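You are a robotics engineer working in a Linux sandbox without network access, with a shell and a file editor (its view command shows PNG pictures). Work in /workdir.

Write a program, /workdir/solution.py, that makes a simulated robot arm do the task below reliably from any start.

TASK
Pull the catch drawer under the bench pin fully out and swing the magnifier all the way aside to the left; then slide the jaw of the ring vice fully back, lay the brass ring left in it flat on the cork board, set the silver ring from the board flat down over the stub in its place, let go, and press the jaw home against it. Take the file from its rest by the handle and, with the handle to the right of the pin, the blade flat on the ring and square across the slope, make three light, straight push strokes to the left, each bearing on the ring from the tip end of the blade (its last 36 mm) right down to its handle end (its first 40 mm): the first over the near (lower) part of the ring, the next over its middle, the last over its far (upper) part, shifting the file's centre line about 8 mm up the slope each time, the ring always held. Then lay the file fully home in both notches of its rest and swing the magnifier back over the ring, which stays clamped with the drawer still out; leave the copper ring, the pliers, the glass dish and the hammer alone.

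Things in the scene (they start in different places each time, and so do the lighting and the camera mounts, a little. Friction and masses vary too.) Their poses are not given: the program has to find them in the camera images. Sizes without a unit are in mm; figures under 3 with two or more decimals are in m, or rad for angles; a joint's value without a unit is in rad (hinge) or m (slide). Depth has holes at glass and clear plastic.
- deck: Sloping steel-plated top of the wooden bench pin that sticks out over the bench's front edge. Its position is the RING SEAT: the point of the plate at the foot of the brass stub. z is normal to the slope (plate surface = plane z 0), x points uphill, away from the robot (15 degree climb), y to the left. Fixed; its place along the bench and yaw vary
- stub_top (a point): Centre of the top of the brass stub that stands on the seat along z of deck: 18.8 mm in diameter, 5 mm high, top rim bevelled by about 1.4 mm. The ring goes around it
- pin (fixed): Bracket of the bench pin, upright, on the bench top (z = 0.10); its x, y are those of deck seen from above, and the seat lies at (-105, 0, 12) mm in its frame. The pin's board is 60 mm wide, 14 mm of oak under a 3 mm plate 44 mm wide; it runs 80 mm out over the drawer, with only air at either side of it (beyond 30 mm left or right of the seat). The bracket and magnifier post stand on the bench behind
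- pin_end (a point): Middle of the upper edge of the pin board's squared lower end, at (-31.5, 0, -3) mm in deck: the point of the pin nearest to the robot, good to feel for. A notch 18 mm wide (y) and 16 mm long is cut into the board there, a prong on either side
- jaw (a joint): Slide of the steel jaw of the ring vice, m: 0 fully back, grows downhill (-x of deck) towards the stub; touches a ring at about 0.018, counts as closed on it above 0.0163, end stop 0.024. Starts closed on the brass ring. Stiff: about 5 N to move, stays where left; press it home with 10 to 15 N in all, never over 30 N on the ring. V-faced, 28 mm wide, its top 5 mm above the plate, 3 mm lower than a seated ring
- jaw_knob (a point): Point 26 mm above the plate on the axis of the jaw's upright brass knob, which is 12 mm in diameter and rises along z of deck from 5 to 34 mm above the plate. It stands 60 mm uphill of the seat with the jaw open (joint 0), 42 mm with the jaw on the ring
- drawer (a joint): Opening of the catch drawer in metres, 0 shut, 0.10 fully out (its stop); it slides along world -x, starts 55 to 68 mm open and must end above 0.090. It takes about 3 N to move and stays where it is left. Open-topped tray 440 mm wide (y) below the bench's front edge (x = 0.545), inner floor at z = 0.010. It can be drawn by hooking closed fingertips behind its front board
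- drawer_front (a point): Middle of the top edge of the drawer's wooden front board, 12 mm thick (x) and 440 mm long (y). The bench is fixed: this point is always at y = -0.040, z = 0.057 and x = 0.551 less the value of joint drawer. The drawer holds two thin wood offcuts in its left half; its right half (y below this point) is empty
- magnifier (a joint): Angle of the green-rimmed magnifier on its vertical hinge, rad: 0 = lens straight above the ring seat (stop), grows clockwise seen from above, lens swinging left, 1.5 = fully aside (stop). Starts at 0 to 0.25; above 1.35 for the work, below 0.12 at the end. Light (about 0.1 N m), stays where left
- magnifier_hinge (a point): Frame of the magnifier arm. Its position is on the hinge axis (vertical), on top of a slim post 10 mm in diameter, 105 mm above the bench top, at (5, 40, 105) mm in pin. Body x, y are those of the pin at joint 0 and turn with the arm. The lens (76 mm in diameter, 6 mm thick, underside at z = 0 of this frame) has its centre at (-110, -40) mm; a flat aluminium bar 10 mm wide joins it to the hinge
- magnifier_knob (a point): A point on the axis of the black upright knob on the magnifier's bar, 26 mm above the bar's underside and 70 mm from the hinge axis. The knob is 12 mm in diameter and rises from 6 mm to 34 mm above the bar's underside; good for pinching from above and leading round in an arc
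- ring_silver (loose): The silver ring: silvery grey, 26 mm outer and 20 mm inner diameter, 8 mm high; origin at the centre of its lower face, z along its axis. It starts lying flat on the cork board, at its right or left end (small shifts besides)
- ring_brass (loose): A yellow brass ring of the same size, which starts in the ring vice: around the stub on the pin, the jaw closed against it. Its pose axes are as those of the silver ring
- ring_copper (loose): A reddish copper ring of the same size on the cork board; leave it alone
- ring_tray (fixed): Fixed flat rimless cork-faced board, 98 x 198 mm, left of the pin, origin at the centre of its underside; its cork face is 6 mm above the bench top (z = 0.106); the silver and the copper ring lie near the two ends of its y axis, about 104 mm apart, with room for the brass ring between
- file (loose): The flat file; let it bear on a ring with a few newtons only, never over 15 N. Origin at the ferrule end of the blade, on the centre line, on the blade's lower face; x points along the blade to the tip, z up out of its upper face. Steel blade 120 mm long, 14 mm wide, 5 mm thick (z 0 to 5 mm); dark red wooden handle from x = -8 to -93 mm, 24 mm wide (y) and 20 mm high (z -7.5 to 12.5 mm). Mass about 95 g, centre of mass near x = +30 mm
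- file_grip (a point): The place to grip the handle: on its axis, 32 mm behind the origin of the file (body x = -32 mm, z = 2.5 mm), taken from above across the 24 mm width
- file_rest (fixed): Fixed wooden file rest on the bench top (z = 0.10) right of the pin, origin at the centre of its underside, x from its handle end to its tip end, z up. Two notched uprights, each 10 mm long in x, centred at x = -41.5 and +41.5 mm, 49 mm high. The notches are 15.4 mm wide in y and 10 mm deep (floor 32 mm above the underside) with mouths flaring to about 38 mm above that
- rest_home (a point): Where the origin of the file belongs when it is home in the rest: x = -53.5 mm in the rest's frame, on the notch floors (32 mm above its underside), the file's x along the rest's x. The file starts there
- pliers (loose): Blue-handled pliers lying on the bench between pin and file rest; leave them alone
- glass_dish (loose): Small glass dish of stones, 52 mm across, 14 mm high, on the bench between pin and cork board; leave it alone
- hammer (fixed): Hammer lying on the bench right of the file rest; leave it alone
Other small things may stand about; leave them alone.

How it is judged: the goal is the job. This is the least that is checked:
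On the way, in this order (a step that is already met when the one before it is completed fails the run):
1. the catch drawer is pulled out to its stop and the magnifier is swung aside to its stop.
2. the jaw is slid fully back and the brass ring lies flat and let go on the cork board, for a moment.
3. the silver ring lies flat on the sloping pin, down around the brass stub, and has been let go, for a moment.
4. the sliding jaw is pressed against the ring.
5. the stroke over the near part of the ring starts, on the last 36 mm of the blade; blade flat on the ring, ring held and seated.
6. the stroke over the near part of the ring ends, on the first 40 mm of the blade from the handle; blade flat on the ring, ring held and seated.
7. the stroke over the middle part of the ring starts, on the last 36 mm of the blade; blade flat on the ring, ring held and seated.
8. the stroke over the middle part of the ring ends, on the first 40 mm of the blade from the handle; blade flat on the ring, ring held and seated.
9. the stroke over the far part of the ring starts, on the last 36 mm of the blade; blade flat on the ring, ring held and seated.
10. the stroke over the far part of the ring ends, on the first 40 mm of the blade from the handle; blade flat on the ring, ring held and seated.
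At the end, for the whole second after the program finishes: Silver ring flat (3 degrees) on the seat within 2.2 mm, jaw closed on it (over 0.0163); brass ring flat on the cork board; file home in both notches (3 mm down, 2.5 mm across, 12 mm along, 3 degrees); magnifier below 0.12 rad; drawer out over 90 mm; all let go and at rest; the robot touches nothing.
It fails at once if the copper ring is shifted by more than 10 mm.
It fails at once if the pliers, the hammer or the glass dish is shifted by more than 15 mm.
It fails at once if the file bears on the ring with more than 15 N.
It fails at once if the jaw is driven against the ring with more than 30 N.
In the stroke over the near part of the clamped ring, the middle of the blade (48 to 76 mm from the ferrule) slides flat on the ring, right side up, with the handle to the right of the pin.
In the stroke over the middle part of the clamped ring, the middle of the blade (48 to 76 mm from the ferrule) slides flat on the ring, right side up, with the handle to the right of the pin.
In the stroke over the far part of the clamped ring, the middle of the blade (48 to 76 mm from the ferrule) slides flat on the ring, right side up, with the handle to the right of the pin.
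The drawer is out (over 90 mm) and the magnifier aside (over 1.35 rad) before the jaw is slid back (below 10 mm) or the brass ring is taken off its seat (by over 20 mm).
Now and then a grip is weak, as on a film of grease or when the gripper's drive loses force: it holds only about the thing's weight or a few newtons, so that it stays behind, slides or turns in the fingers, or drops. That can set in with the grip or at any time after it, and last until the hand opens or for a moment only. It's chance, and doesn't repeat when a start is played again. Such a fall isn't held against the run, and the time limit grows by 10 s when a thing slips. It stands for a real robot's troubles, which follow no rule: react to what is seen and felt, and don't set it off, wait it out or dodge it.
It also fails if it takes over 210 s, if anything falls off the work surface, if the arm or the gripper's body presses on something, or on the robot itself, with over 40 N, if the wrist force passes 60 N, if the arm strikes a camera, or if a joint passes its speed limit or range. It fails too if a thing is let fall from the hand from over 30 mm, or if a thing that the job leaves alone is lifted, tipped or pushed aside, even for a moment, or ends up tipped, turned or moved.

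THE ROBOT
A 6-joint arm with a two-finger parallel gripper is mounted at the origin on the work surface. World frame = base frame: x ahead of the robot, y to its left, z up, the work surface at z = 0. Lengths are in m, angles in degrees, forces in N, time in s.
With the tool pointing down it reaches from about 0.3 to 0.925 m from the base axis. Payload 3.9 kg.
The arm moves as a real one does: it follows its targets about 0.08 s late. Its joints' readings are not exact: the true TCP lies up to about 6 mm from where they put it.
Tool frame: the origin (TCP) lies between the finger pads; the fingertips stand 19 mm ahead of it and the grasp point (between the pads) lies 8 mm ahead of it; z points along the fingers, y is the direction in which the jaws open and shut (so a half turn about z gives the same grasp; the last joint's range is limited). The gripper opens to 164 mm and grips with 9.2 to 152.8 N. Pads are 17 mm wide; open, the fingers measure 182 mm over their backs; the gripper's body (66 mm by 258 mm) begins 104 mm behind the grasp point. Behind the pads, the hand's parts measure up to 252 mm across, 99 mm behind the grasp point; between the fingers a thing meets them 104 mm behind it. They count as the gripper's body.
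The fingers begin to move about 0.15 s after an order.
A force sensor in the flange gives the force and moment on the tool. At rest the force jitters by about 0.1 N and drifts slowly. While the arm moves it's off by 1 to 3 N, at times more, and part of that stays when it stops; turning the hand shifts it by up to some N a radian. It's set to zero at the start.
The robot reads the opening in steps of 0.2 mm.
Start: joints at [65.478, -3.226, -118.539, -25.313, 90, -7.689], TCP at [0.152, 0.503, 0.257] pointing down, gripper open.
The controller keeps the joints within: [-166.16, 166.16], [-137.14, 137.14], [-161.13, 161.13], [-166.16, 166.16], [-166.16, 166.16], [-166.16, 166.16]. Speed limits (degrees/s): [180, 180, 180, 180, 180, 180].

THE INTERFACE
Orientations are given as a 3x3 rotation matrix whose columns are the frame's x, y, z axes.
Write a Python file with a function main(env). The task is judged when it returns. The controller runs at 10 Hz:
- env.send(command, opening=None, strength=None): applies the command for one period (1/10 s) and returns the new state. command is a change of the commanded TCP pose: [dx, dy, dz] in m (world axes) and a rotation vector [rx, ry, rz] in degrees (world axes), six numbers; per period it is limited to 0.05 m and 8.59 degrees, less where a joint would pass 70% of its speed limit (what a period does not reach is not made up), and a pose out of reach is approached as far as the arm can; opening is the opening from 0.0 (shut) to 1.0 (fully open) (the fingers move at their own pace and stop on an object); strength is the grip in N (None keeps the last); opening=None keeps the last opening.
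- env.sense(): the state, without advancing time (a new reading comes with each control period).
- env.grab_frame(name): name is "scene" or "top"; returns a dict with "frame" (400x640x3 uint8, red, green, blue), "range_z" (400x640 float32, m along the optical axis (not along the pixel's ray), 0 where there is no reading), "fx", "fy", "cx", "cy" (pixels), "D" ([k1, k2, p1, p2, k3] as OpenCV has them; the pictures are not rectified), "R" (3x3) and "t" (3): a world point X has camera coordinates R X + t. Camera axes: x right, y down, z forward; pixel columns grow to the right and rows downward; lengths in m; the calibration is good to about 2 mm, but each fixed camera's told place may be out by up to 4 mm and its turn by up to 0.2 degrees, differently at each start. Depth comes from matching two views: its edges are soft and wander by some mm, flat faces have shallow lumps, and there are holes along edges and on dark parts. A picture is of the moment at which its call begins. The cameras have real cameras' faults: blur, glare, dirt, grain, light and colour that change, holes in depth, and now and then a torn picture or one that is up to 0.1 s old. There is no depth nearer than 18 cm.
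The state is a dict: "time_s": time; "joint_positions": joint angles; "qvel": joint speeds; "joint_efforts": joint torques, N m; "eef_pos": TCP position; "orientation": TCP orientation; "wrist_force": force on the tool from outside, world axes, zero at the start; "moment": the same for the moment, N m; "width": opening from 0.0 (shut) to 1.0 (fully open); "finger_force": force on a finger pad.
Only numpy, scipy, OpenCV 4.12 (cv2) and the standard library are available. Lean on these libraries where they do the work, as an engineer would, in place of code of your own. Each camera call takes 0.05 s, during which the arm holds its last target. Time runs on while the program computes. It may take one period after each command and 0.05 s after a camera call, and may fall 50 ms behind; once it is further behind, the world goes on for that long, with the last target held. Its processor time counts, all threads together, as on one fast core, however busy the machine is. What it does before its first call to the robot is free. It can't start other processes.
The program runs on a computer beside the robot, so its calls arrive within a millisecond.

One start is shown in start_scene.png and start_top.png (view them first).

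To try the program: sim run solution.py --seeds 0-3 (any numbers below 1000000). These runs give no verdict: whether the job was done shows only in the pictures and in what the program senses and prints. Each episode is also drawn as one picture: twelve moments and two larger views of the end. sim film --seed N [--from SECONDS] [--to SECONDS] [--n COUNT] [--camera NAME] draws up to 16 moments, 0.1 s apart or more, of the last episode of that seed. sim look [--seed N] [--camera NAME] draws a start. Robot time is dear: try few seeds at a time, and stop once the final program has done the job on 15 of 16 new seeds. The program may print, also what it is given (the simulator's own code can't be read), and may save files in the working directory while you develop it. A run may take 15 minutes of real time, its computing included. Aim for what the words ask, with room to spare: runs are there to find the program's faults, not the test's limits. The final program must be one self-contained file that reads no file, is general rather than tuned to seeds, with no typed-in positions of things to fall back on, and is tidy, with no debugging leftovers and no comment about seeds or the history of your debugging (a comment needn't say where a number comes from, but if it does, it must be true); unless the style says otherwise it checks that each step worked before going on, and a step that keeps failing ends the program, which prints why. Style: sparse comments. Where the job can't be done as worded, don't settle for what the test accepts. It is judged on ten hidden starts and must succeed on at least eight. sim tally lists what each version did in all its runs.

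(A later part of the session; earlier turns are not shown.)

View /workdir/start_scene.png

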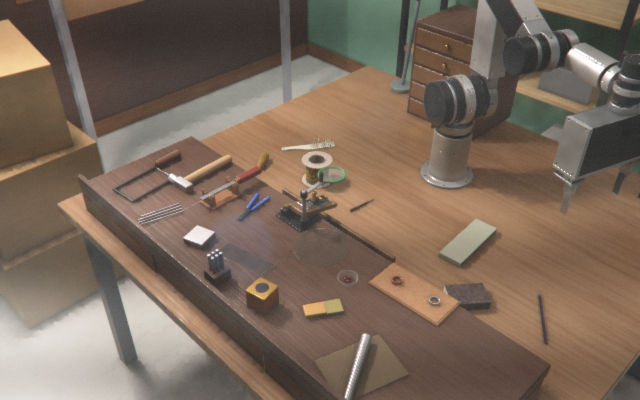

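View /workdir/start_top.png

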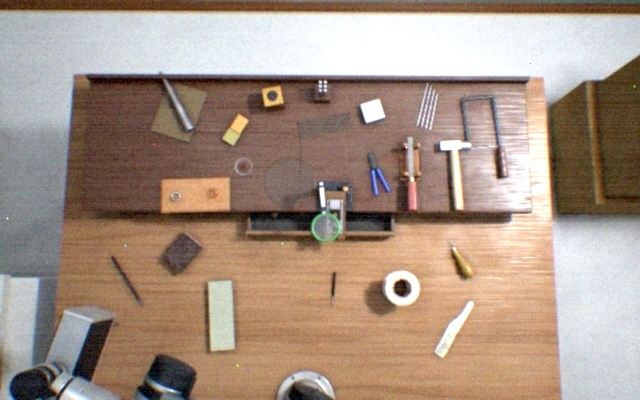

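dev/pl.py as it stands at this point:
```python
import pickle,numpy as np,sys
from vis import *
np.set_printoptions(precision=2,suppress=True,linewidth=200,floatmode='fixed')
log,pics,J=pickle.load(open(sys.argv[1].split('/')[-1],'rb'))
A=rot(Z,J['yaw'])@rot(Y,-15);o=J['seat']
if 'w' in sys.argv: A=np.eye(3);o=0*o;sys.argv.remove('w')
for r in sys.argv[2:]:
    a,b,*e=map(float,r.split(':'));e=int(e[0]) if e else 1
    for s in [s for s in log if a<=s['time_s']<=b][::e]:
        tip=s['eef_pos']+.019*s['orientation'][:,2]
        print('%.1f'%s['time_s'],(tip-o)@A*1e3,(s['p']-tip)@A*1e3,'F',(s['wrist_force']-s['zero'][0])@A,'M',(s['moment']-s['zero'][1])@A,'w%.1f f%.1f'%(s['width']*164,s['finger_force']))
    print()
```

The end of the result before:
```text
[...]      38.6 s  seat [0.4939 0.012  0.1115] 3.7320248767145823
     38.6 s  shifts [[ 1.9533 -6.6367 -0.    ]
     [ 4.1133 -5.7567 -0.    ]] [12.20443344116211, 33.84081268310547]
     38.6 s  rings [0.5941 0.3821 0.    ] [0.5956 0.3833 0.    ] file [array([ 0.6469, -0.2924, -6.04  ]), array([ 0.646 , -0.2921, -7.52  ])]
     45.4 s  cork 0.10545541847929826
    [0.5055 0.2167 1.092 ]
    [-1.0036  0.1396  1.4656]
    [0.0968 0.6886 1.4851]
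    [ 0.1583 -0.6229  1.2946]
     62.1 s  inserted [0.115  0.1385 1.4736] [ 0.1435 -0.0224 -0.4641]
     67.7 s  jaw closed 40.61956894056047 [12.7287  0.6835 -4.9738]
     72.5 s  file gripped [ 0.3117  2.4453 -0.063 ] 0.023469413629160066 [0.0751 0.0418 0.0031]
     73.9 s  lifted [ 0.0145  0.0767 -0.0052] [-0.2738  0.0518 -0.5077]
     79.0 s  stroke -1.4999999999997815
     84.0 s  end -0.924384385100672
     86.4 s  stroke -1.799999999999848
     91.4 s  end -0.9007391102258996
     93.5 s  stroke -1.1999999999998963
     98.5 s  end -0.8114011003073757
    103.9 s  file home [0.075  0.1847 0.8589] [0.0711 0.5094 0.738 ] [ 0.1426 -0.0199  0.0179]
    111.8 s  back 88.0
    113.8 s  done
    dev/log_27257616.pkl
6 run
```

```bash
cd /workdir/dev; cat > pk.py <<'E'
import pickle,sys,numpy as np
for f in sys.argv[1:]:
    log,_,_=pickle.load(open(f,'rb'));o=[]
    F=np.array([np.linalg.norm(s['wrist_force']-s['zero'][0]) for s in log])
    for i in range(len(F)):
        if F[i]>15 and F[i]==F[max(0,i-10):i+10].max():o.append('%.1f:%s:%.0f'%(log[i]['time_s'],log[i]['tag'],F[i]))
    print(f,*o)
E
python3 pk.py log_271*.pkl log_272*.pkl; echo seed3;  python3 pl.py log_27134598.pkl 77:90:3 94:102:8 104.5:107.5:2; echo seed5; python3 pl.py log_27128471.pkl 58:63:2 ; echo seed7; python3 pl.py log_27264548.pkl 57:66:3
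```

```text
log_27128033.pkl 16.0:magnifier:15 24.3:guess:24 31.1:pinch:15 112.1:magnifier:17
log_27128471.pkl 16.2:magnifier:35 24.3:guess:16 59.8:insert:17 61.1:insert:18 111.0:magnifier:18
log_27128520.pkl 15.8:magnifier:28 24.3:guess:19 31.1:pinch:16 113.4:magnifier:18
log_27134598.pkl 15.7:magnifier:23 24.2:guess:25
log_27257616.pkl 15.2:magnifier:22 23.4:guess:23 30.1:pinch:16 111.5:magnifier:19
log_27264548.pkl 16.0:magnifier:44 24.0:guess:24 30.7:pinch:17
seed3
77.0 [  -7.76 -135.32   11.34] [-0.84  0.32  0.76] F [-0.84 -0.21  4.09] M [0.26 0.79 0.04] w23.3 f110.0
77.3 [  -7.42 -135.73    7.16] [-1.18  0.73 -1.16] F [-0.92 -1.68  6.64] M [0.12 0.75 0.05] w23.3 f110.0
77.6 [  -7.32 -135.72    6.67] [-1.28  0.72 -1.27] F [-0.78 -0.49 -0.22] M [-0.00  0.06  0.02] w23.3 f110.0
77.9 [  -7.30 -135.76    5.80] [-1.30  0.76 -1.30] F [-0.86 -0.42  0.08] M [0.04 0.08 0.03] w23.3 f110.0
78.2 [  -7.32 -135.77    4.89] [-1.28  0.77 -1.29] F [-0.67 -0.01 -0.37] M [-0.01  0.04  0.01] w23.3 f110.0
78.5 [  -7.29 -135.80    4.02] [-1.31  0.80 -1.32] F [-0.59 -0.64  0.32] M [0.02 0.09 0.04] w23.3 f110.0
78.8 [  -7.32 -135.83    3.09] [-1.28  0.83 -1.29] F [-0.90 -0.50  0.37] M [-0.04  0.07  0.02] w23.3 f110.0
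79.1 [  -7.32 -135.79    2.18] [-1.28  0.79 -1.28] F [-1.10  0.14  0.40] M [0.06 0.08 0.03] w23.3 f110.0
79.4 [  -7.28 -135.81    1.31] [-1.32  0.81 -1.31] F [-1.01  0.31  1.23] M [0.07 0.10 0.03] w23.3 f110.0
79.7 [  -7.28 -135.90    0.45] [-1.32  0.90 -1.35] F [-0.73 -0.28  0.94] M [-0.06  0.07  0.02] w23.3 f110.0
80.0 [  -7.23 -135.95   -0.41] [-1.37  0.95 -1.39] F [-0.28 -0.76  0.64] M [-0.11  0.01 -0.01] w23.3 f110.0
80.3 [  -7.23 -136.00   -1.29] [-1.37  1.00 -1.41] F [-0.73 -0.60  1.02] M [-0.06  0.09  0.03] w23.3 f110.0
80.6 [  -7.21 -136.03   -2.17] [-1.39  1.03 -1.43] F [-0.75 -0.59  0.98] M [-0.15  0.05  0.02] w23.3 f110.0
80.9 [  -7.20 -136.06   -3.07] [-1.40  1.06 -1.43] F [-0.93 -0.81  0.53] M [-0.20  0.07  0.03] w23.3 f110.0
81.2 [  -7.18 -136.08   -3.95] [-1.42  1.08 -1.45] F [-0.91 -1.00  0.75] M [-0.16  0.01  0.00] w23.3 f110.0
81.5 [  -7.19 -136.10   -4.85] [-1.41  1.10 -1.45] F [-0.90 -0.68  2.08] M [-0.12  0.05  0.02] w23.3 f110.0
81.8 [  -7.21 -136.08   -5.25] [-1.39  1.08 -1.50] F [-1.10 -0.54  1.25] M [-0.15  0.06  0.02] w23.3 f110.0
82.1 [  -7.33 -133.85   -5.66] [-1.27  0.65 -1.35] F [-0.72 -1.67  1.50] M [-0.32  0.07  0.02] w23.3 f110.0
82.4 [  -7.60 -128.36   -6.40] [-1.00  0.54 -0.84] F [-0.67 -1.63  1.58] M [-0.35  0.08  0.03] w23.3 f110.0
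82.7 [  -7.58 -123.08   -6.57] [-1.02  0.65 -0.88] F [-1.56 -2.35  2.13] M [-0.42  0.12  0.04] w23.3 f110.0
83.0 [  -7.53 -117.79   -6.71] [-1.07  0.75 -0.93] F [-0.84 -1.61  2.40] M [-0.48  0.13  0.04] w23.3 f110.0
83.3 [  -7.48 -112.52   -6.80] [-1.12  0.86 -1.00] F [-0.01 -2.16  2.23] M [-0.59  0.08  0.02] w23.3 f110.0
83.6 [  -7.41 -107.25   -6.86] [-1.19  0.98 -1.07] F [-1.12 -1.89  2.76] M [-0.66  0.12  0.03] w23.3 f110.0
83.9 [  -7.38 -101.97   -6.89] [-1.22  1.09 -1.13] F [-1.33 -3.45  3.87] M [-0.78  0.14  0.03] w23.3 f110.0
84.2 [ -7.28 -96.78  -6.77] [-1.32  1.28 -1.24] F [-0.65 -2.76  4.32] M [-0.88  0.13  0.03] w23.3 f110.0
84.5 [ -7.24 -91.60  -6.63] [-1.36  1.49 -1.34] F [-0.73 -4.55  5.76] M [-1.07  0.20  0.03] w23.3 f110.0
84.8 [ -7.15 -86.43  -6.38] [-1.45  1.71 -1.45] F [-1.09 -5.28  6.86] M [-1.22  0.25  0.04] w23.3 f110.0
85.1 [ -7.04 -81.32  -5.99] [-1.56  1.98 -1.60] F [-1.36 -6.21  8.20] M [-1.42  0.28  0.04] w23.3 f110.0
85.4 [ -6.92 -76.15  -5.52] [-1.68  2.19 -1.74] F [-1.89 -6.02  8.57] M [-1.55  0.30  0.04] w23.3 f110.0
85.7 [ -6.85 -70.94  -5.02] [-1.75  2.37 -1.83] F [-1.44 -6.89  8.57] M [-1.71  0.27  0.03] w23.3 f110.0
86.0 [ -6.80 -65.67  -4.53] [-1.80  2.49 -1.88] F [-1.02 -6.32  9.45] M [-1.85  0.27  0.02] w23.3 f110.0
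86.3 [ -6.76 -60.33  -4.01] [-1.84  2.54 -1.91] F [-1.35 -6.88  9.02] M [-1.95  0.29  0.02] w23.3 f110.0
86.6 [ -7.01 -58.46  -3.03] [-1.59  2.46 -2.42] F [-0.09 -1.48 -1.07] M [-0.92 -0.24 -0.07] w23.3 f110.0
86.9 [ -8.44 -61.29  -0.70] [0.19 1.90 0.12] F [-0.81  4.37 -6.64] M [-0.05 -0.02 -0.01] w23.3 f110.0
87.2 [  -4.01 -100.01   -2.03] [-0.59  4.51  0.00] F [ 1.40  3.88 -6.77] M [-0.17 -0.05 -0.03] w23.3 f110.0
87.5 [  -0.80 -132.73   -3.34] [-0.14  1.12 -0.12] F [ 0.17  2.81 -7.77] M [-0.27 -0.04 -0.02] w23.3 f110.0
87.8 [  -0.53 -134.92   -3.48] [-0.07 -0.08 -0.12] F [ 0.12  3.13 -7.27] M [-0.17 -0.03 -0.02] w23.3 f110.0
88.1 [  -0.65 -134.97   -4.24] [ 0.05 -0.03  0.04] F [ 0.04  0.78 -0.41] M [ 0.01 -0.00  0.00] w23.3 f110.0
88.4 [  -0.33 -135.08   -4.96] [-0.27  0.08 -0.14] F [-0.46  0.46 -0.42] M [ 0.01 -0.00  0.00] w23.3 f110.0
88.7 [  -0.11 -134.98   -5.80] [-0.49 -0.02 -0.20] F [-0.11 -0.10 -0.27] M [0.00 0.00 0.00] w23.3 f110.0
89.0 [  -0.15 -134.92   -6.71] [-0.45 -0.08 -0.19] F [ 0.40 -0.06  0.13] M [ 0.03 -0.06 -0.03] w23.3 f110.0
89.3 [  -0.19 -134.91   -7.58] [-0.41 -0.09 -0.22] F [ 0.15 -0.68  1.81] M [ 0.18 -0.12 -0.06] w23.3 f110.0
89.6 [  -0.27 -134.90   -8.18] [-0.33 -0.10 -0.28] F [ 0.92 -0.77  3.48] M [ 0.29 -0.21 -0.10] w23.3 f110.0
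89.9 [  -0.47 -134.57   -8.31] [-0.13 -0.43 -0.20] F [ 0.73 -2.52  4.37] M [-0.10 -0.19 -0.09] w23.3 f110.0

94.0 [ -0.11 -61.52  -3.45] [-0.49  0.14 -0.69] F [ 0.66 -5.26  8.93] M [-0.90 -0.01 -0.01] w23.3 f110.0
94.8 [ -0.35 -61.18   1.16] [0.10 1.79 0.13] F [-0.07  0.47  0.45] M [ 0.10 -0.01 -0.00] w23.3 f110.0
95.6 [   7.48 -134.93   -5.28] [-0.08 -0.07 -0.12] F [-0.16 -0.03 -0.21] M [ 0.00  0.00 -0.01] w23.3 f110.0
96.4 [   7.74 -135.03   -7.02] [-0.34  0.03 -0.18] F [-0.21 -0.68  1.45] M [0.02 0.11 0.06] w23.3 f110.0
97.2 [   7.69 -132.64   -8.26] [-0.29 -0.56  0.01] F [ 0.29 -2.27  3.82] M [-0.05 -0.06 -0.03] w23.3 f110.0
98.0 [   7.60 -118.20   -7.84] [-0.20 -0.64 -0.23] F [ 0.96 -3.06  6.10] M [-0.18 -0.07 -0.02] w23.3 f110.0
98.8 [   7.80 -104.14   -7.07] [-0.40 -0.34 -0.47] F [ 0.38 -4.62  7.53] M [-0.36 -0.07 -0.02] w23.3 f110.0
99.6 [  7.93 -89.98  -5.93] [-0.53 -0.13 -0.64] F [ 0.13 -4.95  8.68] M [-0.51 -0.09 -0.02] w23.3 f110.0
100.4 [  7.97 -75.75  -4.72] [-0.57  0.00 -0.70] F [ 0.85 -4.82  8.88] M [-0.66 -0.11 -0.02] w23.3 f110.0
101.2 [  7.94 -61.44  -3.57] [-0.54  0.06 -0.70] F [ 1.24 -4.41  8.66] M [-0.77 -0.12 -0.01] w23.3 f110.0
102.0 [  6.02 -58.96   3.29] [ 1.16  0.75 -0.61] F [-0.08  0.82 -1.26] M [ 0.08 -0.02  0.01] w23.3 f110.0

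104.5 [ 129.20 -276.45   13.13] [ 0.03 -0.40  0.90] F [-0.08 -1.52 -0.95] M [ 0.10 -0.54 -0.04] w23.3 f110.0
104.7 [ 126.00 -276.52    0.90] [-0.03 -0.33  0.97] F [ 1.04 -1.82 -0.88] M [ 0.03 -0.63 -0.02] w23.3 f110.0
104.9 [ 125.00 -276.57   -2.43] [-0.17 -0.28  0.04] F [ 1.15 -1.75 -0.62] M [ 0.02 -0.66 -0.02] w23.3 f110.0
105.1 [ 125.09 -276.80   -2.38] [-0.26 -0.05 -0.01] F [ 0.13 -0.25  0.19] M [-0.00 -0.00 -0.00] w23.3 f110.0
105.3 [ 124.48 -276.76   -4.28] [-0.17 -0.09 -0.04] F [ 0.05 -0.07  0.09] M [ 0.00 -0.00 -0.00] w23.3 f110.0
105.5 [ 123.87 -276.74   -6.37] [-0.08 -0.12  0.12] F [-0.43  0.33  0.02] M [ 0.01 -0.00 -0.00] w23.3 f110.0
105.7 [ 123.32 -276.74   -8.35] [-0.05 -0.11  0.16] F [-0.06  0.22  0.05] M [ 0.00  0.01 -0.00] w23.3 f110.0
105.9 [ 122.78 -276.73  -10.30] [-0.02 -0.12  0.18] F [-0.52 -0.13  0.41] M [-0.00 -0.00 -0.00] w23.3 f110.0
106.1 [ 122.26 -276.73  -12.24] [-0.02 -0.13  0.19] F [-0.12 -0.39  0.66] M [-0.00  0.00 -0.01] w23.3 f110.0
106.3 [ 121.91 -276.73  -14.03] [-0.19 -0.12  0.05] F [0.42 2.23 1.85] M [ 0.83 -0.06 -0.08] w23.3 f110.0
106.5 [ 121.10 -276.47  -16.08] [ 0.13 -0.08  0.16] F [-0.42  2.73  1.59] M [ 0.77  0.01 -0.07] w23.3 f110.0
106.7 [ 120.50 -276.32  -17.95] [0.20 0.39 0.10] F [-0.21  0.18  0.66] M [ 0.19 -0.03 -0.02] w23.3 f110.0
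106.9 [ 120.35 -276.27  -19.27] [-0.17  0.48 -0.51] F [-0.56 -0.30  4.00] M [ 0.03  0.04 -0.02] w23.3 f110.0
107.1 [ 120.27 -275.93  -19.59] [-0.09  0.14 -0.19] F [ 0.80 -0.56  2.47] M [ 0.01 -0.08 -0.01] w39.1 f0.0
107.3 [ 120.32 -275.81  -19.63] [-0.13  0.02 -0.15] F [ 0.59 -0.04  2.26] M [ 0.00 -0.08 -0.01] w43.8 f0.0
107.5 [ 119.49 -275.16  -19.09] [ 0.69 -0.63 -0.69] F [-0.27  0.24 -0.43] M [ 0.04 -0.03 -0.01] w44.0 f0.0

seed5
58.0 [0.12 0.13 1.81] [-0.12 -0.13 -0.01] F [ 0.49  0.08 -0.38] M [-0.02 -0.03 -0.01] w24.2 f30.0
58.2 [0.11 0.12 1.33] [-0.11 -0.12 -0.13] F [-0.11  0.06  1.66] M [-0.01  0.11 -0.01] w24.2 f30.0
58.4 [0.11 0.12 1.33] [ 0.29 -0.12 -0.13] F [0.01 0.09 2.07] M [-0.09  0.04 -0.01] w24.2 f30.0
58.6 [0.32 0.14 1.29] [ 0.48 -0.14 -0.09] F [-3.81  0.21  6.46] M [-0.02  1.00 -0.00] w24.2 f30.0
58.8 [0.32 0.13 1.29] [-0.32 -0.13 -0.09] F [-3.74  0.10  6.15] M [-0.02  1.07 -0.00] w24.2 f30.0
59.0 [0.27 0.15 1.35] [-0.47 -0.15 -0.15] F [ 0.21 -0.38  0.25] M [-0.09  0.05 -0.01] w24.2 f30.0
59.2 [-0.27  0.21  1.33] [-0.33 -0.21 -0.13] F [1.12 0.33 0.93] M [-0.03 -0.16 -0.02] w24.2 f30.0
59.4 [-0.73  0.26  1.34] [-0.27 -0.26 -0.14] F [ 1.61 -0.27  2.07] M [-0.07 -0.30 -0.00] w24.2 f30.0
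59.6 [-1.04  0.26  1.35] [-0.36 -0.26 -0.15] F [4.08 0.17 1.06] M [-0.08 -1.02 -0.00] w24.2 f30.0
59.8 [-0.91  0.25  1.21] [ 0.91 -0.25 -0.01] F [-6.08  1.50 16.01] M [ 0.27  1.71 -0.02] w24.2 f30.0
60.0 [-0.93  0.26  1.21] [ 0.93 -0.26 -0.01] F [-5.45  1.27 14.90] M [ 0.25  1.50 -0.01] w24.2 f30.0
60.2 [-0.93  0.26  1.21] [ 0.93  0.14 -0.01] F [-5.62  1.02 14.77] M [ 0.10  1.55 -0.01] w24.2 f30.0
60.4 [-0.95  0.27  1.21] [ 0.95  0.53 -0.01] F [-5.41 -0.88 13.86] M [-0.37  1.49  0.00] w24.2 f30.0
60.6 [-0.92  0.27  1.23] [ 0.92  0.93 -0.03] F [-4.76 -2.08 12.08] M [-0.72  1.25  0.01] w24.2 f30.0
60.8 [-0.88  0.25  1.20] [ 0.88 -0.25  0.00] F [-6.91  1.24 15.62] M [0.27 1.87 0.00] w24.2 f30.0
61.0 [-0.87  0.24  1.21] [ 0.87 -0.24 -0.01] F [-7.06  1.31 15.37] M [ 0.30  1.90 -0.01] w24.2 f30.0
61.2 [-0.85  0.24  1.19] [ 0.85 -0.64  0.01] F [-7.46  2.68 15.98] M [ 0.62  1.96 -0.01] w24.2 f30.0
61.4 [-0.84  0.23  1.20] [ 0.84 -0.23  0.00] F [-7.14  2.36 16.13] M [ 0.60  1.98 -0.01] w24.2 f30.0
61.6 [-0.84  0.24  1.20] [ 0.84 -0.24 -0.00] F [-6.98  2.48 16.11] M [ 0.60  1.92 -0.00] w24.2 f30.0
61.8 [-0.94  0.21  1.23] [ 0.10  0.02 -0.03] F [0.07 0.34 0.74] M [0.06 0.00 0.01] w27.5 f0.0
62.0 [-0.97  0.12  1.21] [ 0.13  0.11 -0.02] F [0.21 0.04 0.00] M [-0.02 -0.00  0.01] w35.8 f0.0
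62.2 [-1.38  0.33  2.46] [ 0.54 -0.10 -1.27] F [-0.22 -0.04 -1.23] M [-0.01 -0.06 -0.00] w36.0 f0.0
62.4 [-1.69  0.84 19.58] [ 1.14 -0.69 -3.31] F [ 0.81  0.16 -1.13] M [-0.03 -0.09 -0.01] w36.0 f0.0
62.6 [-0.72  0.84 40.59] [ 0.63 -0.82 -1.04] F [ 0.28 -0.11  0.94] M [-0.02 -0.03  0.01] w36.0 f0.0
62.8 [10.29  0.17 44.21] [-4.54 -0.17 -0.21] F [-0.23  0.39 -0.77] M [-0.03  0.10 -0.01] w32.7 f0.0
63.0 [44.65 -0.14 44.22] [-5.80  0.14 -0.22] F [ 0.86  0.10 -0.04] M [-0.05 -0.01  0.02] w5.5 f0.0

seed7
57.0 [0.15 0.13 7.86] [-0.15 -0.13 -0.06] F [-0.09 -0.05  0.02] M [0.01 0.01 0.00] w24.7 f8.4
57.3 [0.11 0.14 6.62] [-0.11 -0.14 -0.02] F [-0.14  0.51  0.11] M [ 0.01 -0.00  0.00] w24.7 f8.4
57.6 [0.11 0.11 5.41] [-0.11 -0.11 -0.01] F [ 0.03 -0.00 -0.14] M [ 0.01 -0.00 -0.00] w24.7 f8.4
57.9 [0.09 0.14 4.20] [-0.09 -0.14 -0.00] F [-0.04  0.06 -0.00] M [-0.00  0.00 -0.00] w24.7 f8.4
58.2 [0.10 0.13 3.01] [-0.10 -0.13 -0.01] F [-0.94  0.29  0.01] M [0.00 0.01 0.01] w24.7 f8.4
58.5 [0.10 0.13 1.81] [-0.10 -0.13 -0.01] F [-0.41  0.01  0.08] M [-0.00  0.01  0.00] w24.7 f8.4
58.8 [0.05 0.15 1.28] [ 0.15 -0.15 -0.08] F [-0.43 -0.09 -0.51] M [-0.01  0.01  0.00] w24.7 f8.4
59.1 [0.52 0.14 1.23] [ 0.28 -0.14 -0.03] F [-0.99 -0.12  0.64] M [ 0.01  0.21 -0.00] w24.7 f8.4
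59.4 [1.45 0.14 1.31] [-0.05 -0.14 -0.11] F [-1.17 -0.57  0.61] M [ 0.01  0.20 -0.00] w24.7 f8.4
59.7 [2.15 0.13 1.34] [-0.15 -0.13 -0.14] F [-0.98 -0.31  0.29] M [ 0.00  0.21 -0.01] w24.7 f8.4
60.0 [2.77 0.13 1.35] [-0.17 -0.13 -0.15] F [-1.13 -0.30  0.26] M [-0.03  0.21 -0.00] w24.7 f8.4
60.3 [3.36 0.13 1.34] [-0.16 -0.13 -0.14] F [-1.14 -0.57  0.36] M [-0.03  0.20  0.00] w24.7 f8.4
60.6 [3.97 0.13 1.34] [-0.17 -0.13 -0.14] F [-1.41 -0.50 -0.18] M [-0.04  0.23 -0.00] w24.7 f8.4
60.9 [0.55 0.30 1.11] [-0.55 -0.30  0.09] F [ 0.71 -0.57 -0.23] M [-0.26 -0.19  0.00] w24.7 f8.4
61.2 [-0.14  0.28  1.27] [-0.06 -0.28 -0.07] F [ 0.50 -0.33 -0.31] M [-0.10 -0.21 -0.00] w24.7 f8.4
61.5 [-0.73  0.21  1.37] [-0.07 -0.21 -0.17] F [ 0.69  0.33 -0.45] M [ 0.11 -0.23  0.00] w24.7 f8.4
61.8 [-1.36  0.16  1.35] [-0.04 -0.16 -0.15] F [ 0.91  0.32 -1.01] M [ 0.13 -0.23  0.01] w24.7 f8.4
62.1 [-1.98  0.15  1.34] [-0.02 -0.15 -0.14] F [ 1.26  0.45 -0.27] M [ 0.15 -0.24 -0.00] w24.7 f8.4
62.4 [-2.57  0.14  1.34] [-0.03 -0.14 -0.14] F [ 0.95  0.57 -0.55] M [ 0.15 -0.23  0.00] w24.7 f8.4
62.7 [-3.17  0.13  1.35] [-0.03 -0.13 -0.15] F [ 1.34  0.40 -0.48] M [ 0.13 -0.24 -0.00] w24.7 f8.4
63.0 [-3.77  0.12  1.34] [-0.03 -0.12 -0.14] F [ 0.96 -0.19  0.18] M [ 0.12 -0.24 -0.00] w24.7 f8.4
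63.3 [-0.30 -0.13  1.58] [ 0.30  0.13 -0.38] F [-0.35 -0.42 -0.02] M [ 0.10  0.15 -0.02] w24.7 f8.4
63.6 [0.17 0.11 1.50] [-0.17  0.09 -0.30] F [-0.48 -0.90  0.88] M [-0.18  0.14 -0.00] w24.7 f8.4
63.9 [0.14 0.57 1.39] [-0.14  0.23 -0.19] F [-0.24 -2.38  0.71] M [-0.73  0.12 -0.00] w24.7 f8.4
64.2 [0.17 0.54 1.36] [-0.17 -0.54 -0.16] F [-0.45 -1.07  0.32] M [-0.30  0.14  0.01] w24.7 f8.4
64.5 [0.26 0.06 1.33] [-0.26 -0.46 -0.13] F [-0.18  0.38  0.54] M [0.11 0.01 0.00] w24.7 f8.4
64.8 [ 0.32 -0.51  1.31] [-0.32 -0.49 -0.11] F [-0.69  2.16  0.06] M [ 0.63  0.14 -0.01] w24.7 f8.4
65.1 [ 0.26 -0.39  1.33] [-0.26  0.39 -0.13] F [ 0.07 -0.40  0.07] M [-0.00  0.00 -0.01] w24.7 f8.4
65.4 [-0.05 -0.36  1.19] [ 0.30 -0.03  0.14] F [-0.08 -0.27 -0.00] M [-0.01 -0.00 -0.01] w28.0 f0.0
65.7 [ 0.03 -0.36  1.32] [ 0.23 -0.03  0.01] F [-0.24 -0.39  0.13] M [-0.02 -0.01 -0.01] w36.0 f0.0
66.0 [-0.21  0.03 20.19] [ 0.38 -0.28 -3.84] F [-0.69 -1.01 -0.12] M [-0.02 -0.02 -0.00] w36.0 f0.0
```

```bash
cd /workdir/dev; python3 - <<'E'
import pickle,numpy as np
from scipy.spatial.transform import Rotation as R
np.set_printoptions(precision=2,suppress=True,linewidth=200,floatmode='fixed')
log,_,_=pickle.load(open('log_27134598.pkl','rb'))
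for s in log:
    if 74.8<s['time_s']<78 and round(s['time_s']*10)%2==0 or 78<s['time_s']<89 and round(s['time_s']*10)%10==0: print('%.1f'%s['time_s'],s['joint_positions'],R.from_matrix(s['orientation']@s['R'].T).as_rotvec(degrees=True),s['joint_efforts'],s['wrist_force']-s['zero'][0],s['moment']-s['zero'][1])
E
python3 pl.py log_27264548.pkl w 14.8:16.6; python3 pl.py log_27264548.pkl  23.6:24.6;  cd ..; sim film --seed 3 --from 75.5 --to 88 --n 6
```

```text
75.0 [-33.91  25.03 -97.82 -32.87  90.01 -43.60] [-0.01 -0.02  0.01] [  1.38 -56.30  32.06  -7.27   0.33   0.28] [ 0.22 -0.81 -0.93] [-0.02  0.07 -0.01]
75.2 [-33.86  24.45 -98.97 -33.85  90.01 -45.32] [-0.12 -0.22  0.86] [  3.35 -58.10  24.18  -9.21   0.14  -0.37] [ 1.12 -0.76 -1.68] [-0.08  0.02 -0.01]
75.4 [ -33.60   22.08 -103.95  -37.94   90.01  -52.42] [-0.21 -0.34  1.65] [  2.97 -54.67  23.90  -9.29   0.30  -0.42] [ 1.67 -0.07 -1.38] [-0.01  0.07 -0.00]
75.6 [ -33.31   18.50 -111.57  -44.32   90.35  -63.94] [-0.28 -0.41  2.14] [  2.72 -49.66  23.36  -9.31   0.41  -0.37] [ 1.48 -1.04 -1.55] [ 0.04  0.19 -0.00]
75.8 [ -33.22   14.46 -120.23  -51.61   91.43  -78.21] [-0.29 -0.43  2.35] [ -0.96 -44.17  22.59  -9.31   0.50  -0.34] [ 0.80  0.90 -1.12] [ 0.05  0.34 -0.00]
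76.0 [ -33.45   10.55 -128.57  -58.44   93.27  -93.45] [-0.27 -0.41  2.33] [ -2.99 -38.79  21.77  -9.29   0.57  -0.30] [-0.03  0.95 -1.73] [0.09 0.48 0.01]
76.2 [ -34.07    7.11 -135.53  -63.64   95.54 -107.72] [-0.23 -0.33  1.93] [ -2.89 -34.20  20.99  -9.30   0.67  -0.22] [0.39 1.29 0.22] [0.06 0.62 0.02]
76.4 [ -34.81    4.42 -140.39  -66.76   97.57 -118.99] [-0.23 -0.28  1.23] [ -3.52 -31.07  21.41  -9.96   0.30  -0.02] [-0.65  2.41 -1.29] [0.16 0.71 0.07]
76.6 [ -35.24    2.97 -142.84  -67.95   98.75 -124.94] [-0.03 -0.07  0.24] [ -2.92 -28.30  20.33  -9.44   0.81  -0.10] [-1.11  2.22 -2.06] [-0.01  0.78  0.03]
76.8 [ -35.18    5.02 -143.58  -70.96   98.90 -125.60] [-0.09 -0.18  0.05] [  2.82 -16.09  17.06  -9.68   0.54   0.42] [-0.29  1.34  0.87] [-0.07  0.70  0.02]
77.0 [ -34.76   10.42 -144.39  -77.11   98.87 -125.13] [ 0.04 -0.12  0.02] [  3.99 -28.56  15.39  -8.41   0.07   0.24] [-1.87 -0.25  3.73] [0.23 0.80 0.11]
77.2 [ -34.67   11.46 -144.48  -78.32   98.81 -125.02] [-0.03 -0.16 -0.01] [  4.46 -23.75  12.91  -7.95   0.14   0.28] [-2.33 -1.80  6.46] [0.12 0.74 0.08]
77.4 [ -34.66   11.47 -144.48  -78.35   98.81 -125.02] [-0.05 -0.18 -0.00] [  4.37 -21.49  12.96  -8.08   0.17   0.31] [-0.26  0.44  0.14] [0.07 0.08 0.06]
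77.6 [ -34.65   11.59 -144.49  -78.50   98.80 -125.02] [-0.05 -0.18  0.00] [  4.48 -22.03  13.08  -8.07   0.18   0.32] [-0.68 -0.50 -0.41] [-0.01  0.06  0.02]
77.8 [ -34.64   11.73 -144.51  -78.66   98.80 -125.00] [-0.05 -0.19  0.00] [  4.53 -22.08  12.98  -8.07   0.22   0.32] [-0.43 -0.75 -0.37] [-0.02  0.05  0.00]
79.0 [ -34.57   12.56 -144.58  -79.58   98.78 -124.93] [-0.06 -0.19 -0.00] [  4.66 -22.30  12.51  -7.97   0.23   0.32] [-1.51 -0.60  0.35] [-0.03  0.09  0.03]
80.0 [ -34.51   13.26 -144.62  -80.35   98.76 -124.88] [-0.08 -0.20 -0.01] [  4.86 -22.32  11.89  -7.72   0.28   0.31] [-0.41 -0.77  0.55] [-0.10  0.01 -0.04]
81.0 [ -34.46   13.95 -144.67  -81.11   98.73 -124.82] [-0.10 -0.20 -0.01] [  4.90 -22.42  11.54  -7.65   0.37   0.36] [-1.60 -0.72  0.76] [-0.10  0.06  0.00]
82.0 [ -34.35   14.42 -144.74  -81.67   98.69 -124.71] [-0.11 -0.20 -0.02] [  5.55 -24.22  10.95  -7.62   0.48   0.34] [-1.16 -1.65  1.41] [-0.31  0.04 -0.07]
83.0 [ -32.46   14.29 -145.96  -82.97   98.25 -122.84] [-0.10 -0.13 -0.03] [  5.66 -30.58  10.40  -7.24   0.69   0.34] [-1.39 -1.64  2.10] [-0.48  0.12 -0.08]
84.0 [ -30.48   14.04 -147.08  -84.17   97.77 -120.88] [-0.16 -0.16 -0.05] [  6.32 -29.14   9.42  -6.74   1.00   0.35] [-1.60 -3.66  4.49] [-0.82  0.15 -0.19]
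85.0 [ -28.46   13.66 -148.09  -85.13   97.23 -118.87] [-0.26 -0.19 -0.09] [  7.39 -27.25   8.31  -5.99   1.53   0.36] [-2.83 -5.58  7.01] [-1.32  0.21 -0.32]
86.0 [ -26.36   13.09 -148.98  -85.78   96.67 -116.80] [-0.35 -0.22 -0.13] [  8.05 -25.55   7.46  -5.34   1.98   0.34] [-3.28 -6.40  8.87] [-1.80  0.23 -0.46]
87.0 [ -27.35   11.87 -148.33  -83.41   97.18 -117.90] [ 0.03 -0.00  0.07] [ -3.55 -23.00  20.52  -7.55   0.70  -0.27] [ 2.24  4.04 -7.69] [-0.09 -0.04 -0.04]
88.0 [ -33.87   14.07 -143.56  -79.91   98.61 -124.25] [ 0.07  0.04 -0.00] [  0.87 -26.65  20.23  -9.58   0.72  -0.16] [-0.16  0.38 -0.71] [-0.00  0.00  0.00]
14.8 [568.51  71.62 195.10] [0.68 0.42 0.90] F [-6.46 -2.21  1.04] M [-0.14  0.77 -0.03] w0.5 f1.2
14.9 [569.37  72.69 195.11] [0.60 0.30 0.89] F [-6.26 -2.39  0.61] M [-0.16  0.84 -0.02] w0.5 f1.2
15.0 [570.32  73.71 195.26] [0.46 0.22 0.74] F [-6.75 -2.60 -0.87] M [-0.22  0.78 -0.03] w0.5 f1.2
15.1 [571.47  74.74 195.58] [0.14 0.09 0.42] F [-5.97 -2.49 -0.14] M [-0.24  0.74 -0.03] w0.5 f1.2
15.2 [572.54  75.81 195.82] [-0.06 -0.09  0.18] F [-5.94 -3.00 -1.12] M [-0.25  0.72 -0.03] w0.5 f1.2
15.3 [573.55  76.81 195.95] [-0.20 -0.23  0.05] F [-5.76 -3.07 -0.26] M [-0.23  0.72 -0.04] w0.5 f1.2
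15.4 [574.51  77.78 196.02] [-0.25 -0.35 -0.02] F [-6.70 -2.13 -0.78] M [-0.18  0.76 -0.04] w0.5 f1.2
15.5 [575.49  78.68 196.09] [-0.31 -0.43 -0.09] F [-6.89 -1.72 -0.73] M [-0.11  0.80 -0.03] w0.5 f1.2
15.6 [576.46  79.54 196.13] [-0.33 -0.50 -0.13] F [-7.48 -1.87 -0.45] M [-0.05  0.82 -0.03] w0.5 f1.2
15.7 [577.48  80.34 196.18] [-0.39 -0.53 -0.18] F [-6.66 -1.89 -0.50] M [ 0.02  0.85 -0.03] w0.5 f1.2
15.8 [578.47  81.07 196.21] [-0.40 -0.52 -0.21] F [-9.84 -1.08  0.45] M [-0.02  1.64  0.00] w0.5 f2.9
15.9 [578.60  81.36 195.90] [ 0.47 -0.09  0.10] F [-32.25  -5.14  18.07] M [-1.00  7.29  0.12] w0.4 f14.3
16.0 [578.59  81.46 195.84] [1.51 0.50 0.16] F [-36.62  -6.17  22.92] M [-1.21  8.41  0.13] w0.4 f16.6
16.1 [578.42  81.14 196.13] [ 0.86  0.19 -0.13] F [-13.63  -2.69   4.39] M [-0.37  2.36  0.01] w0.4 f4.4
16.2 [577.96  80.51 196.71] [-0.48 -0.55 -0.71] F [-3.46 -1.74 -0.40] M [-0.04  0.06 -0.05] w0.5 f0.0
16.3 [576.57  79.46 196.68] [-0.88 -0.86 -0.68] F [-4.02 -1.81  0.38] M [-0.07  0.09 -0.05] w0.5 f0.0
16.4 [575.43  78.86 197.81] [-0.56 -0.89 -1.81] F [-3.87 -2.30 -0.59] M [-0.08  0.10 -0.04] w0.5 f0.0
16.5 [574.31  78.58 204.34] [ 0.56 -0.60 -3.23] F [-4.00 -1.47 -1.57] M [-0.06  0.13 -0.05] w0.5 f0.0
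16.6 [574.68  78.50 218.58] [ 0.19 -0.52 -4.69] F [-3.94 -2.11 -0.54] M [-0.07  0.09 -0.05] w0.5 f0.0

23.6 [ -8.83  -6.68 -13.22] [-0.02 -0.15 -0.03] F [0.18 0.12 0.03] M [-0.01 -0.01  0.00] w110.1 f0.0
23.7 [ -8.83  -6.68 -13.23] [-0.01 -0.15 -0.02] F [0.10 0.25 0.20] M [-0.01 -0.01 -0.00] w106.8 f0.0
23.8 [ -8.82  -6.70 -13.21] [-0.02 -0.13 -0.04] F [0.25 0.16 0.12] M [-0.00 -0.01 -0.00] w93.9 f0.0
23.9 [ -8.84  -6.70 -13.23] [-0.00 -0.13 -0.02] F [ 0.18  0.26 -0.17] M [-0.00 -0.00 -0.01] w79.1 f0.0
24.0 [ -8.85  -2.81 -13.34] [ 0.00 -4.02  0.09] F [  4.16  20.66 -11.86] M [ 4.86 -0.97 -0.06] w65.5 f9.5
24.1 [ -8.86  -1.81 -13.33] [ 0.02 -5.02  0.09] F [  5.59  17.71 -12.38] M [ 4.51 -1.41 -0.13] w63.5 f9.3
24.2 [ -8.86  -1.67 -13.33] [ 0.01 -5.16  0.08] F [  6.59  17.77 -12.41] M [ 4.50 -1.58 -0.15] w63.3 f9.3
24.3 [ -8.88  -0.90 -13.30] [ 0.04 -5.93  0.05] F [ 7.40 17.70 -9.67] M [ 4.52 -1.73 -0.17] w61.7 f9.2
24.4 [ -8.95   0.01 -13.13] [ 0.11 -5.07 -0.14] F [ 9.18  8.52 -8.80] M [ 2.29 -2.28 -0.20] w59.9 f9.2
24.5 [ -8.97   0.01 -12.95] [ 0.12 -1.78 -0.36] F [ 5.93 -0.65 -2.58] M [ 0.30 -1.41 -0.07] w59.9 f9.2
24.6 [ -9.00   0.01 -12.92] [ 0.14 -0.02 -0.42] F [ 5.22 -2.78 -1.41] M [-0.23 -1.22  0.03] w59.9 f9.2

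picture: /workdir/pics/part_0_3.png
```

View /workdir/pics/part_0_3.png

```bash
cd /workdir/dev; python3 - <<'E'
import pickle,numpy as np
from scipy.optimize import least_squares
from scipy.spatial.transform import Rotation as R
np.set_printoptions(precision=2,suppress=True,linewidth=200,floatmode='fixed')
for f in ['log_27128520.pkl','log_26975525.pkl','log_27134598.pkl']:
  log,_,J=pickle.load(open(f,'rb'));print(J['seat'],J['yaw'])
  for s in log:
    if s['tag']=='stroke' and round(s['time_s']*10)%25==0: print('%.1f'%s['time_s'],s['joint_positions'],s['joint_efforts'])
E
```

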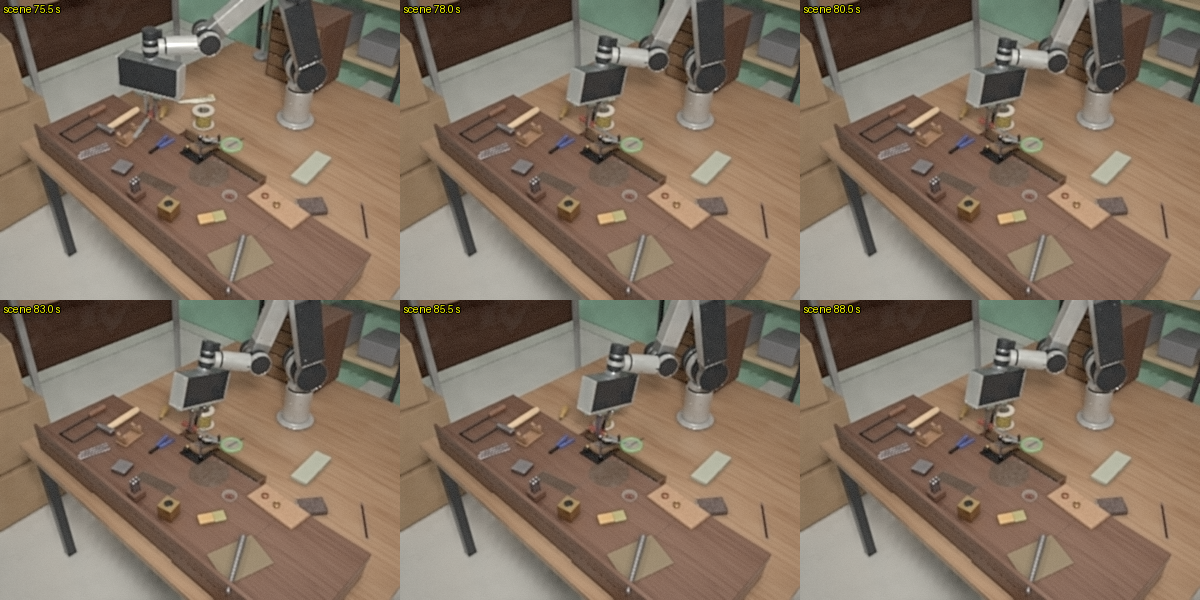

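```text
[ 0.50 -0.04  0.11] -1.0360807332964348
82.5 [ -29.51   12.42 -147.88  -83.55   97.11 -117.66] [  3.78 -31.07  12.24  -8.41   0.22   0.29]
85.0 [ -24.02   11.78 -149.84  -85.46   95.83 -112.28] [  3.72 -29.80  11.65  -8.27   0.26   0.26]
90.0 [ -28.61   12.54 -146.82  -82.72   96.91 -116.77] [  3.79 -31.51  12.54  -8.35   0.20   0.29]
92.5 [ -23.16   11.91 -148.70  -84.54   95.62 -111.44] [  3.80 -30.28  12.05  -8.29   0.31   0.28]
97.5 [ -28.14   12.86 -145.59  -81.86   96.80 -116.31] [  4.03 -31.53  12.34  -8.05   0.17   0.25]
100.0 [ -22.77   12.13 -147.43  -83.53   95.53 -111.06] [  3.91 -30.68  12.29  -8.15   0.33   0.31]
[ 0.49 -0.04  0.11] -4.2637206032942
80.0 [ -30.28   12.18 -148.77  -84.48   96.54 -115.24] [  4.07 -30.51  11.94  -8.38   0.31   0.31]
82.5 [ -24.60   11.66 -150.42  -86.18   95.20 -109.70] [  4.18 -29.19  11.20  -8.06   0.44   0.28]
87.5 [ -28.96   12.14 -147.82  -83.64   96.24 -113.95] [  3.77 -31.38  12.58  -8.57   0.25   0.28]
90.0 [ -23.31   11.70 -149.33  -85.24   94.88 -108.45] [  3.71 -30.59  12.31  -8.61   0.30   0.26]
95.0 [ -28.10   12.34 -146.71  -82.82   96.03 -113.11] [  3.89 -31.76  12.75  -8.47   0.25   0.26]
97.5 [ -22.51   11.89 -148.14  -84.30   94.68 -107.67] [  3.82 -30.90  12.53  -8.46   0.34   0.29]
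[ 0.49 -0.06  0.11] 1.3183168072050606
82.5 [ -33.42   14.40 -145.36  -82.32   98.49 -123.78] [  5.31 -31.37  10.86  -7.47   0.52   0.32]
85.0 [ -28.46   13.66 -148.09  -85.13   97.23 -118.87] [  7.39 -27.25   8.31  -5.99   1.53   0.36]
90.0 [ -33.53   15.09 -143.78  -81.24   98.48 -123.92] [  4.37 -34.40  12.22  -8.22   0.33   0.26]
92.5 [ -28.70   13.61 -146.55  -83.30   97.40 -119.15] [  5.56 -30.10  10.30  -7.14   0.86   0.28]
97.5 [ -32.42   15.10 -142.96  -80.61   98.29 -122.82] [  4.15 -34.32  12.67  -8.29   0.30   0.26]
100.0 [ -27.60   13.64 -145.62  -82.54   97.16 -118.07] [  5.25 -30.54  10.62  -7.16   0.69   0.25]
```

```bash
cd /workdir/dev; python3 - <<'E'
import pickle,numpy as np,glob
for f in sorted(glob.glob('log_*.pkl')):
  log,_,J=pickle.load(open(f,'rb'));o=[];last=None
  for s in log:
    k=(round(s['width']*164,1),round(s['finger_force']))
    if s['time_s']>38 and 20<k[0]<27 and k!=last:o.append('%.1f:%s'%(s['time_s'],k))
    last=k
  print(f,*o)
E
python3 pl.py log_27134598.pkl 75:77.2;  python3 pl.py log_27128033.pkl 74.7:77
```

```text
log_26812411.pkl 42.1:(24.4, 30) 51.4:(24.7, 9) 54.2:(24.4, 30)
log_26965821.pkl 38.8:(24.2, 30) 39.0:(24.9, 3) 39.1:(24.9, 2) 45.5:(24.9, 3) 45.7:(24.9, 4) 45.8:(24.9, 3) 48.3:(24.7, 9) 51.1:(24.4, 30) 71.8:(24.0, 9) 72.1:(23.3, 110) 103.9:(26.7, 0)
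log_26975525.pkl 38.4:(24.2, 30) 47.9:(24.9, 9) 48.1:(24.7, 9) 50.7:(24.2, 30) 71.6:(24.0, 9) 71.9:(23.3, 110) 103.3:(26.7, 0)
log_27128033.pkl 39.9:(24.2, 30) 49.3:(24.7, 9) 52.1:(24.2, 30) 60.7:(24.4, 30) 60.8:(24.2, 30) 72.7:(24.0, 9) 73.0:(23.3, 110) 104.3:(26.7, 0)
log_27128471.pkl 39.7:(24.2, 30) 48.7:(24.7, 9) 51.5:(24.2, 30) 71.4:(24.0, 9) 71.7:(23.3, 110) 103.5:(26.7, 0)
log_27128520.pkl 39.9:(24.2, 30) 49.4:(24.7, 9) 52.2:(24.2, 30) 73.5:(24.0, 9) 73.8:(23.3, 110) 105.9:(26.7, 0)
log_27134598.pkl 39.5:(24.2, 30) 49.1:(24.7, 9) 51.9:(24.2, 30) 73.0:(24.0, 9) 73.3:(23.3, 110) 74.3:(23.8, 26) 74.4:(23.3, 110) 76.3:(23.3, 111) 76.4:(23.3, 110) 107.0:(26.6, 0)
log_27257616.pkl 38.9:(24.2, 30) 48.1:(24.7, 9) 50.9:(24.2, 30) 71.9:(24.0, 9) 72.2:(23.5, 110) 104.1:(26.6, 0)
log_27264548.pkl 39.5:(24.2, 30) 48.6:(24.7, 9) 51.4:(24.2, 30) 51.6:(24.7, 9) 51.7:(24.7, 8) 74.9:(24.0, 9) 75.2:(23.3, 110) 106.9:(26.7, 0)
75.0 [ 129.32 -276.67   14.16] [-0.09 -0.18 -0.13] F [-0.04 -0.81 -0.95] M [-0.02  0.07 -0.00] w23.3 f110.0
75.1 [ 129.14 -276.48   14.65] [ 0.08 -0.37 -0.61] F [ 0.25 -1.18 -1.90] M [-0.08  0.04  0.01] w23.3 f110.0
75.2 [ 126.86 -274.09   15.32] [ 0.82 -1.16 -0.94] F [ 0.63 -0.79 -1.91] M [-0.08  0.02  0.01] w23.3 f110.0
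75.3 [ 121.75 -268.73   16.39] [ 1.56 -2.03 -1.03] F [ 0.50 -0.73 -2.02] M [-0.05  0.05  0.00] w23.3 f110.0
75.4 [ 114.34 -261.20   18.10] [ 2.16 -2.56 -1.21] F [ 1.25 -0.10 -1.76] M [-0.01  0.07  0.00] w23.3 f110.0
75.5 [ 105.01 -251.74   20.23] [ 2.68 -2.94 -1.36] F [-0.19 -0.54 -1.37] M [ 0.01  0.13 -0.01] w23.3 f110.0
75.6 [  94.28 -240.60   22.67] [ 2.99 -3.36 -1.46] F [ 1.01 -1.08 -1.87] M [ 0.04  0.19 -0.02] w23.3 f110.0
75.7 [  82.46 -228.37   25.39] [ 3.16 -3.60 -1.56] F [ 1.03 -0.00 -0.96] M [ 0.07  0.26 -0.02] w23.3 f110.0
75.8 [  69.95 -215.30   28.19] [ 3.21 -3.85 -1.56] F [ 0.51  0.88 -1.30] M [ 0.05  0.34 -0.02] w23.3 f110.0
75.9 [  57.37 -201.56   31.02] [ 2.95 -4.37 -1.51] F [ 0.14  2.08 -1.40] M [ 0.11  0.40 -0.02] w23.3 f110.0
76.0 [  44.68 -188.30   33.87] [ 2.78 -4.39 -1.47] F [-0.46  0.95 -1.66] M [ 0.10  0.48 -0.02] w23.3 f110.0
76.1 [  32.47 -175.74   36.60] [ 2.54 -4.14 -1.40] F [-0.02  1.50 -0.75] M [ 0.08  0.56 -0.01] w23.3 f110.0
76.2 [  21.17 -164.17   39.14] [ 2.19 -3.73 -1.32] F [0.46 1.28 0.10] M [ 0.07  0.62 -0.00] w23.3 f110.0
76.3 [  11.22 -154.96   41.75] [ 1.71 -2.20 -1.59] F [  5.75 -12.82  -3.13] M [-3.97 -1.03 -1.22] w23.3 f110.6
76.4 [   3.44 -146.25   43.71] [ 0.68 -1.84 -1.57] F [-0.91  2.43 -1.09] M [0.19 0.71 0.02] w23.3 f110.0
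76.5 [  -3.09 -139.40   44.54] [ 0.41 -1.69 -0.87] F [-1.17  1.32 -1.08] M [0.01 0.76 0.03] w23.3 f110.0
76.6 [  -6.53 -135.81   45.35] [-0.53 -0.79 -0.69] F [-1.55  2.24 -1.71] M [0.02 0.78 0.03] w23.3 f110.0
76.7 [  -7.27 -135.04   44.04] [-1.33  0.04  0.96] F [-0.27  1.96  0.52] M [0.01 0.70 0.03] w23.3 f110.0
76.8 [  -7.19 -135.60   35.91] [-1.41  0.60  2.99] F [-0.02  1.35  0.91] M [-0.05  0.70  0.03] w23.3 f110.0
76.9 [  -7.42 -135.43   22.50] [-1.18  0.43  3.00] F [-0.86  2.08 -1.42] M [-0.03  0.72  0.02] w23.3 f110.0
77.0 [  -7.76 -135.32   11.34] [-0.84  0.32  0.76] F [-0.84 -0.21  4.09] M [0.26 0.79 0.04] w23.3 f110.0
77.1 [  -7.48 -135.74    7.33] [-1.12  0.74 -1.33] F [-0.53 -1.12  5.94] M [0.12 0.71 0.02] w23.3 f110.0
77.2 [  -7.46 -135.74    7.14] [-1.14  0.74 -1.14] F [-0.62 -1.74  6.85] M [0.15 0.74 0.04] w23.3 f110.0

74.7 [ 139.96 -283.53   11.29] [-0.07 -0.20 -0.12] F [ 0.06 -0.10 -1.15] M [-0.02  0.05  0.01] w23.3 f109.9
74.8 [ 139.82 -283.28   11.80] [ 0.07 -0.44 -0.62] F [ 0.34 -1.12 -0.56] M [-0.09  0.00  0.02] w23.3 f109.9
74.9 [ 137.41 -280.62   12.51] [ 0.82 -1.43 -0.96] F [ 1.34 -0.59 -2.47] M [-0.07 -0.01  0.02] w23.3 f109.9
75.0 [ 131.86 -274.93   13.63] [ 1.65 -2.40 -1.00] F [-0.41 -0.58 -1.26] M [-0.07  0.03  0.02] w23.3 f109.9
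75.1 [ 123.95 -266.92   15.48] [ 2.23 -3.08 -1.19] F [ 1.11 -1.78 -1.04] M [-0.05  0.06  0.02] w23.3 f109.9
75.2 [ 113.96 -256.94   17.82] [ 2.73 -3.55 -1.36] F [-1.13 -2.26 -1.20] M [-0.02  0.12  0.02] w23.3 f109.9
75.3 [ 102.21 -245.59   20.52] [ 3.24 -3.64 -1.51] F [ 0.70 -2.97 -1.53] M [-0.02  0.17  0.04] w23.3 f109.9
75.4 [  89.45 -232.74   23.46] [ 3.46 -3.93 -1.58] F [-1.21 -2.43 -0.93] M [0.01 0.26 0.02] w23.3 f109.9
75.5 [  75.95 -219.16   26.56] [ 3.55 -4.07 -1.63] F [-0.93 -1.44 -1.46] M [0.02 0.32 0.03] w23.3 f109.9
75.6 [  62.09 -205.29   29.71] [ 3.56 -4.07 -1.62] F [-0.86 -2.52 -0.36] M [0.01 0.41 0.04] w23.3 f109.9
75.7 [  48.38 -191.55   32.83] [ 3.41 -3.94 -1.58] F [-0.14 -4.94 -1.59] M [-0.00  0.48  0.05] w23.3 f109.9
75.8 [  35.23 -178.40   35.83] [ 3.15 -3.66 -1.53] F [-0.81 -4.65 -2.03] M [-0.03  0.54  0.05] w23.3 f109.9
75.9 [  23.08 -166.27   38.59] [ 2.76 -3.22 -1.43] F [ 0.30 -3.52 -1.19] M [-0.04  0.58  0.06] w23.3 f109.9
76.0 [  12.37 -155.55   41.01] [ 2.23 -2.69 -1.30] F [-1.43 -3.46 -1.35] M [-0.07  0.66  0.07] w23.3 f109.9
76.1 [   3.59 -146.53   43.01] [ 1.51 -2.19 -1.13] F [ 0.04 -4.04 -1.95] M [-0.11  0.70  0.08] w23.3 f109.9
76.2 [  -2.86 -139.72   44.45] [ 0.64 -1.67 -0.90] F [ 0.72 -3.58 -1.77] M [-0.10  0.70  0.10] w23.3 f109.9
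76.3 [  -6.58 -135.74   45.28] [-0.35 -0.93 -0.66] F [ 0.13 -4.63 -1.40] M [-0.11  0.75  0.09] w23.3 f109.9
76.4 [  -7.35 -134.93   43.97] [-1.25 -0.07  1.03] F [-0.06 -4.43  0.04] M [-0.16  0.70  0.08] w23.3 f109.9
76.5 [  -7.12 -135.40   35.84] [-1.48  0.40  3.07] F [ 0.79 -4.71 -0.80] M [-0.20  0.65  0.09] w23.3 f109.9
76.6 [  -7.35 -135.31   22.46] [-1.25  0.31  3.04] F [ 0.11 -4.75 -1.03] M [-0.18  0.70  0.09] w23.3 f109.9
76.7 [  -7.98 -135.13   11.10] [-0.62  0.13  0.99] F [ 0.39 -4.96 -2.69] M [-0.18  0.70  0.09] w23.3 f109.9
76.8 [  -8.26 -135.11    6.59] [-0.34  0.11 -0.59] F [-0.08 -4.00 -2.46] M [-0.17  0.72  0.09] w23.3 f109.9
76.9 [  -8.07 -135.11    6.51] [-0.53  0.11 -0.51] F [ 0.18 -3.84 -1.70] M [-0.16  0.69  0.09] w23.3 f109.9
77.0 [  -8.12 -135.02    6.50] [-0.48  0.02 -0.50] F [-0.59 -3.90 -1.83] M [-0.15  0.71  0.08] w23.3 f109.9
```

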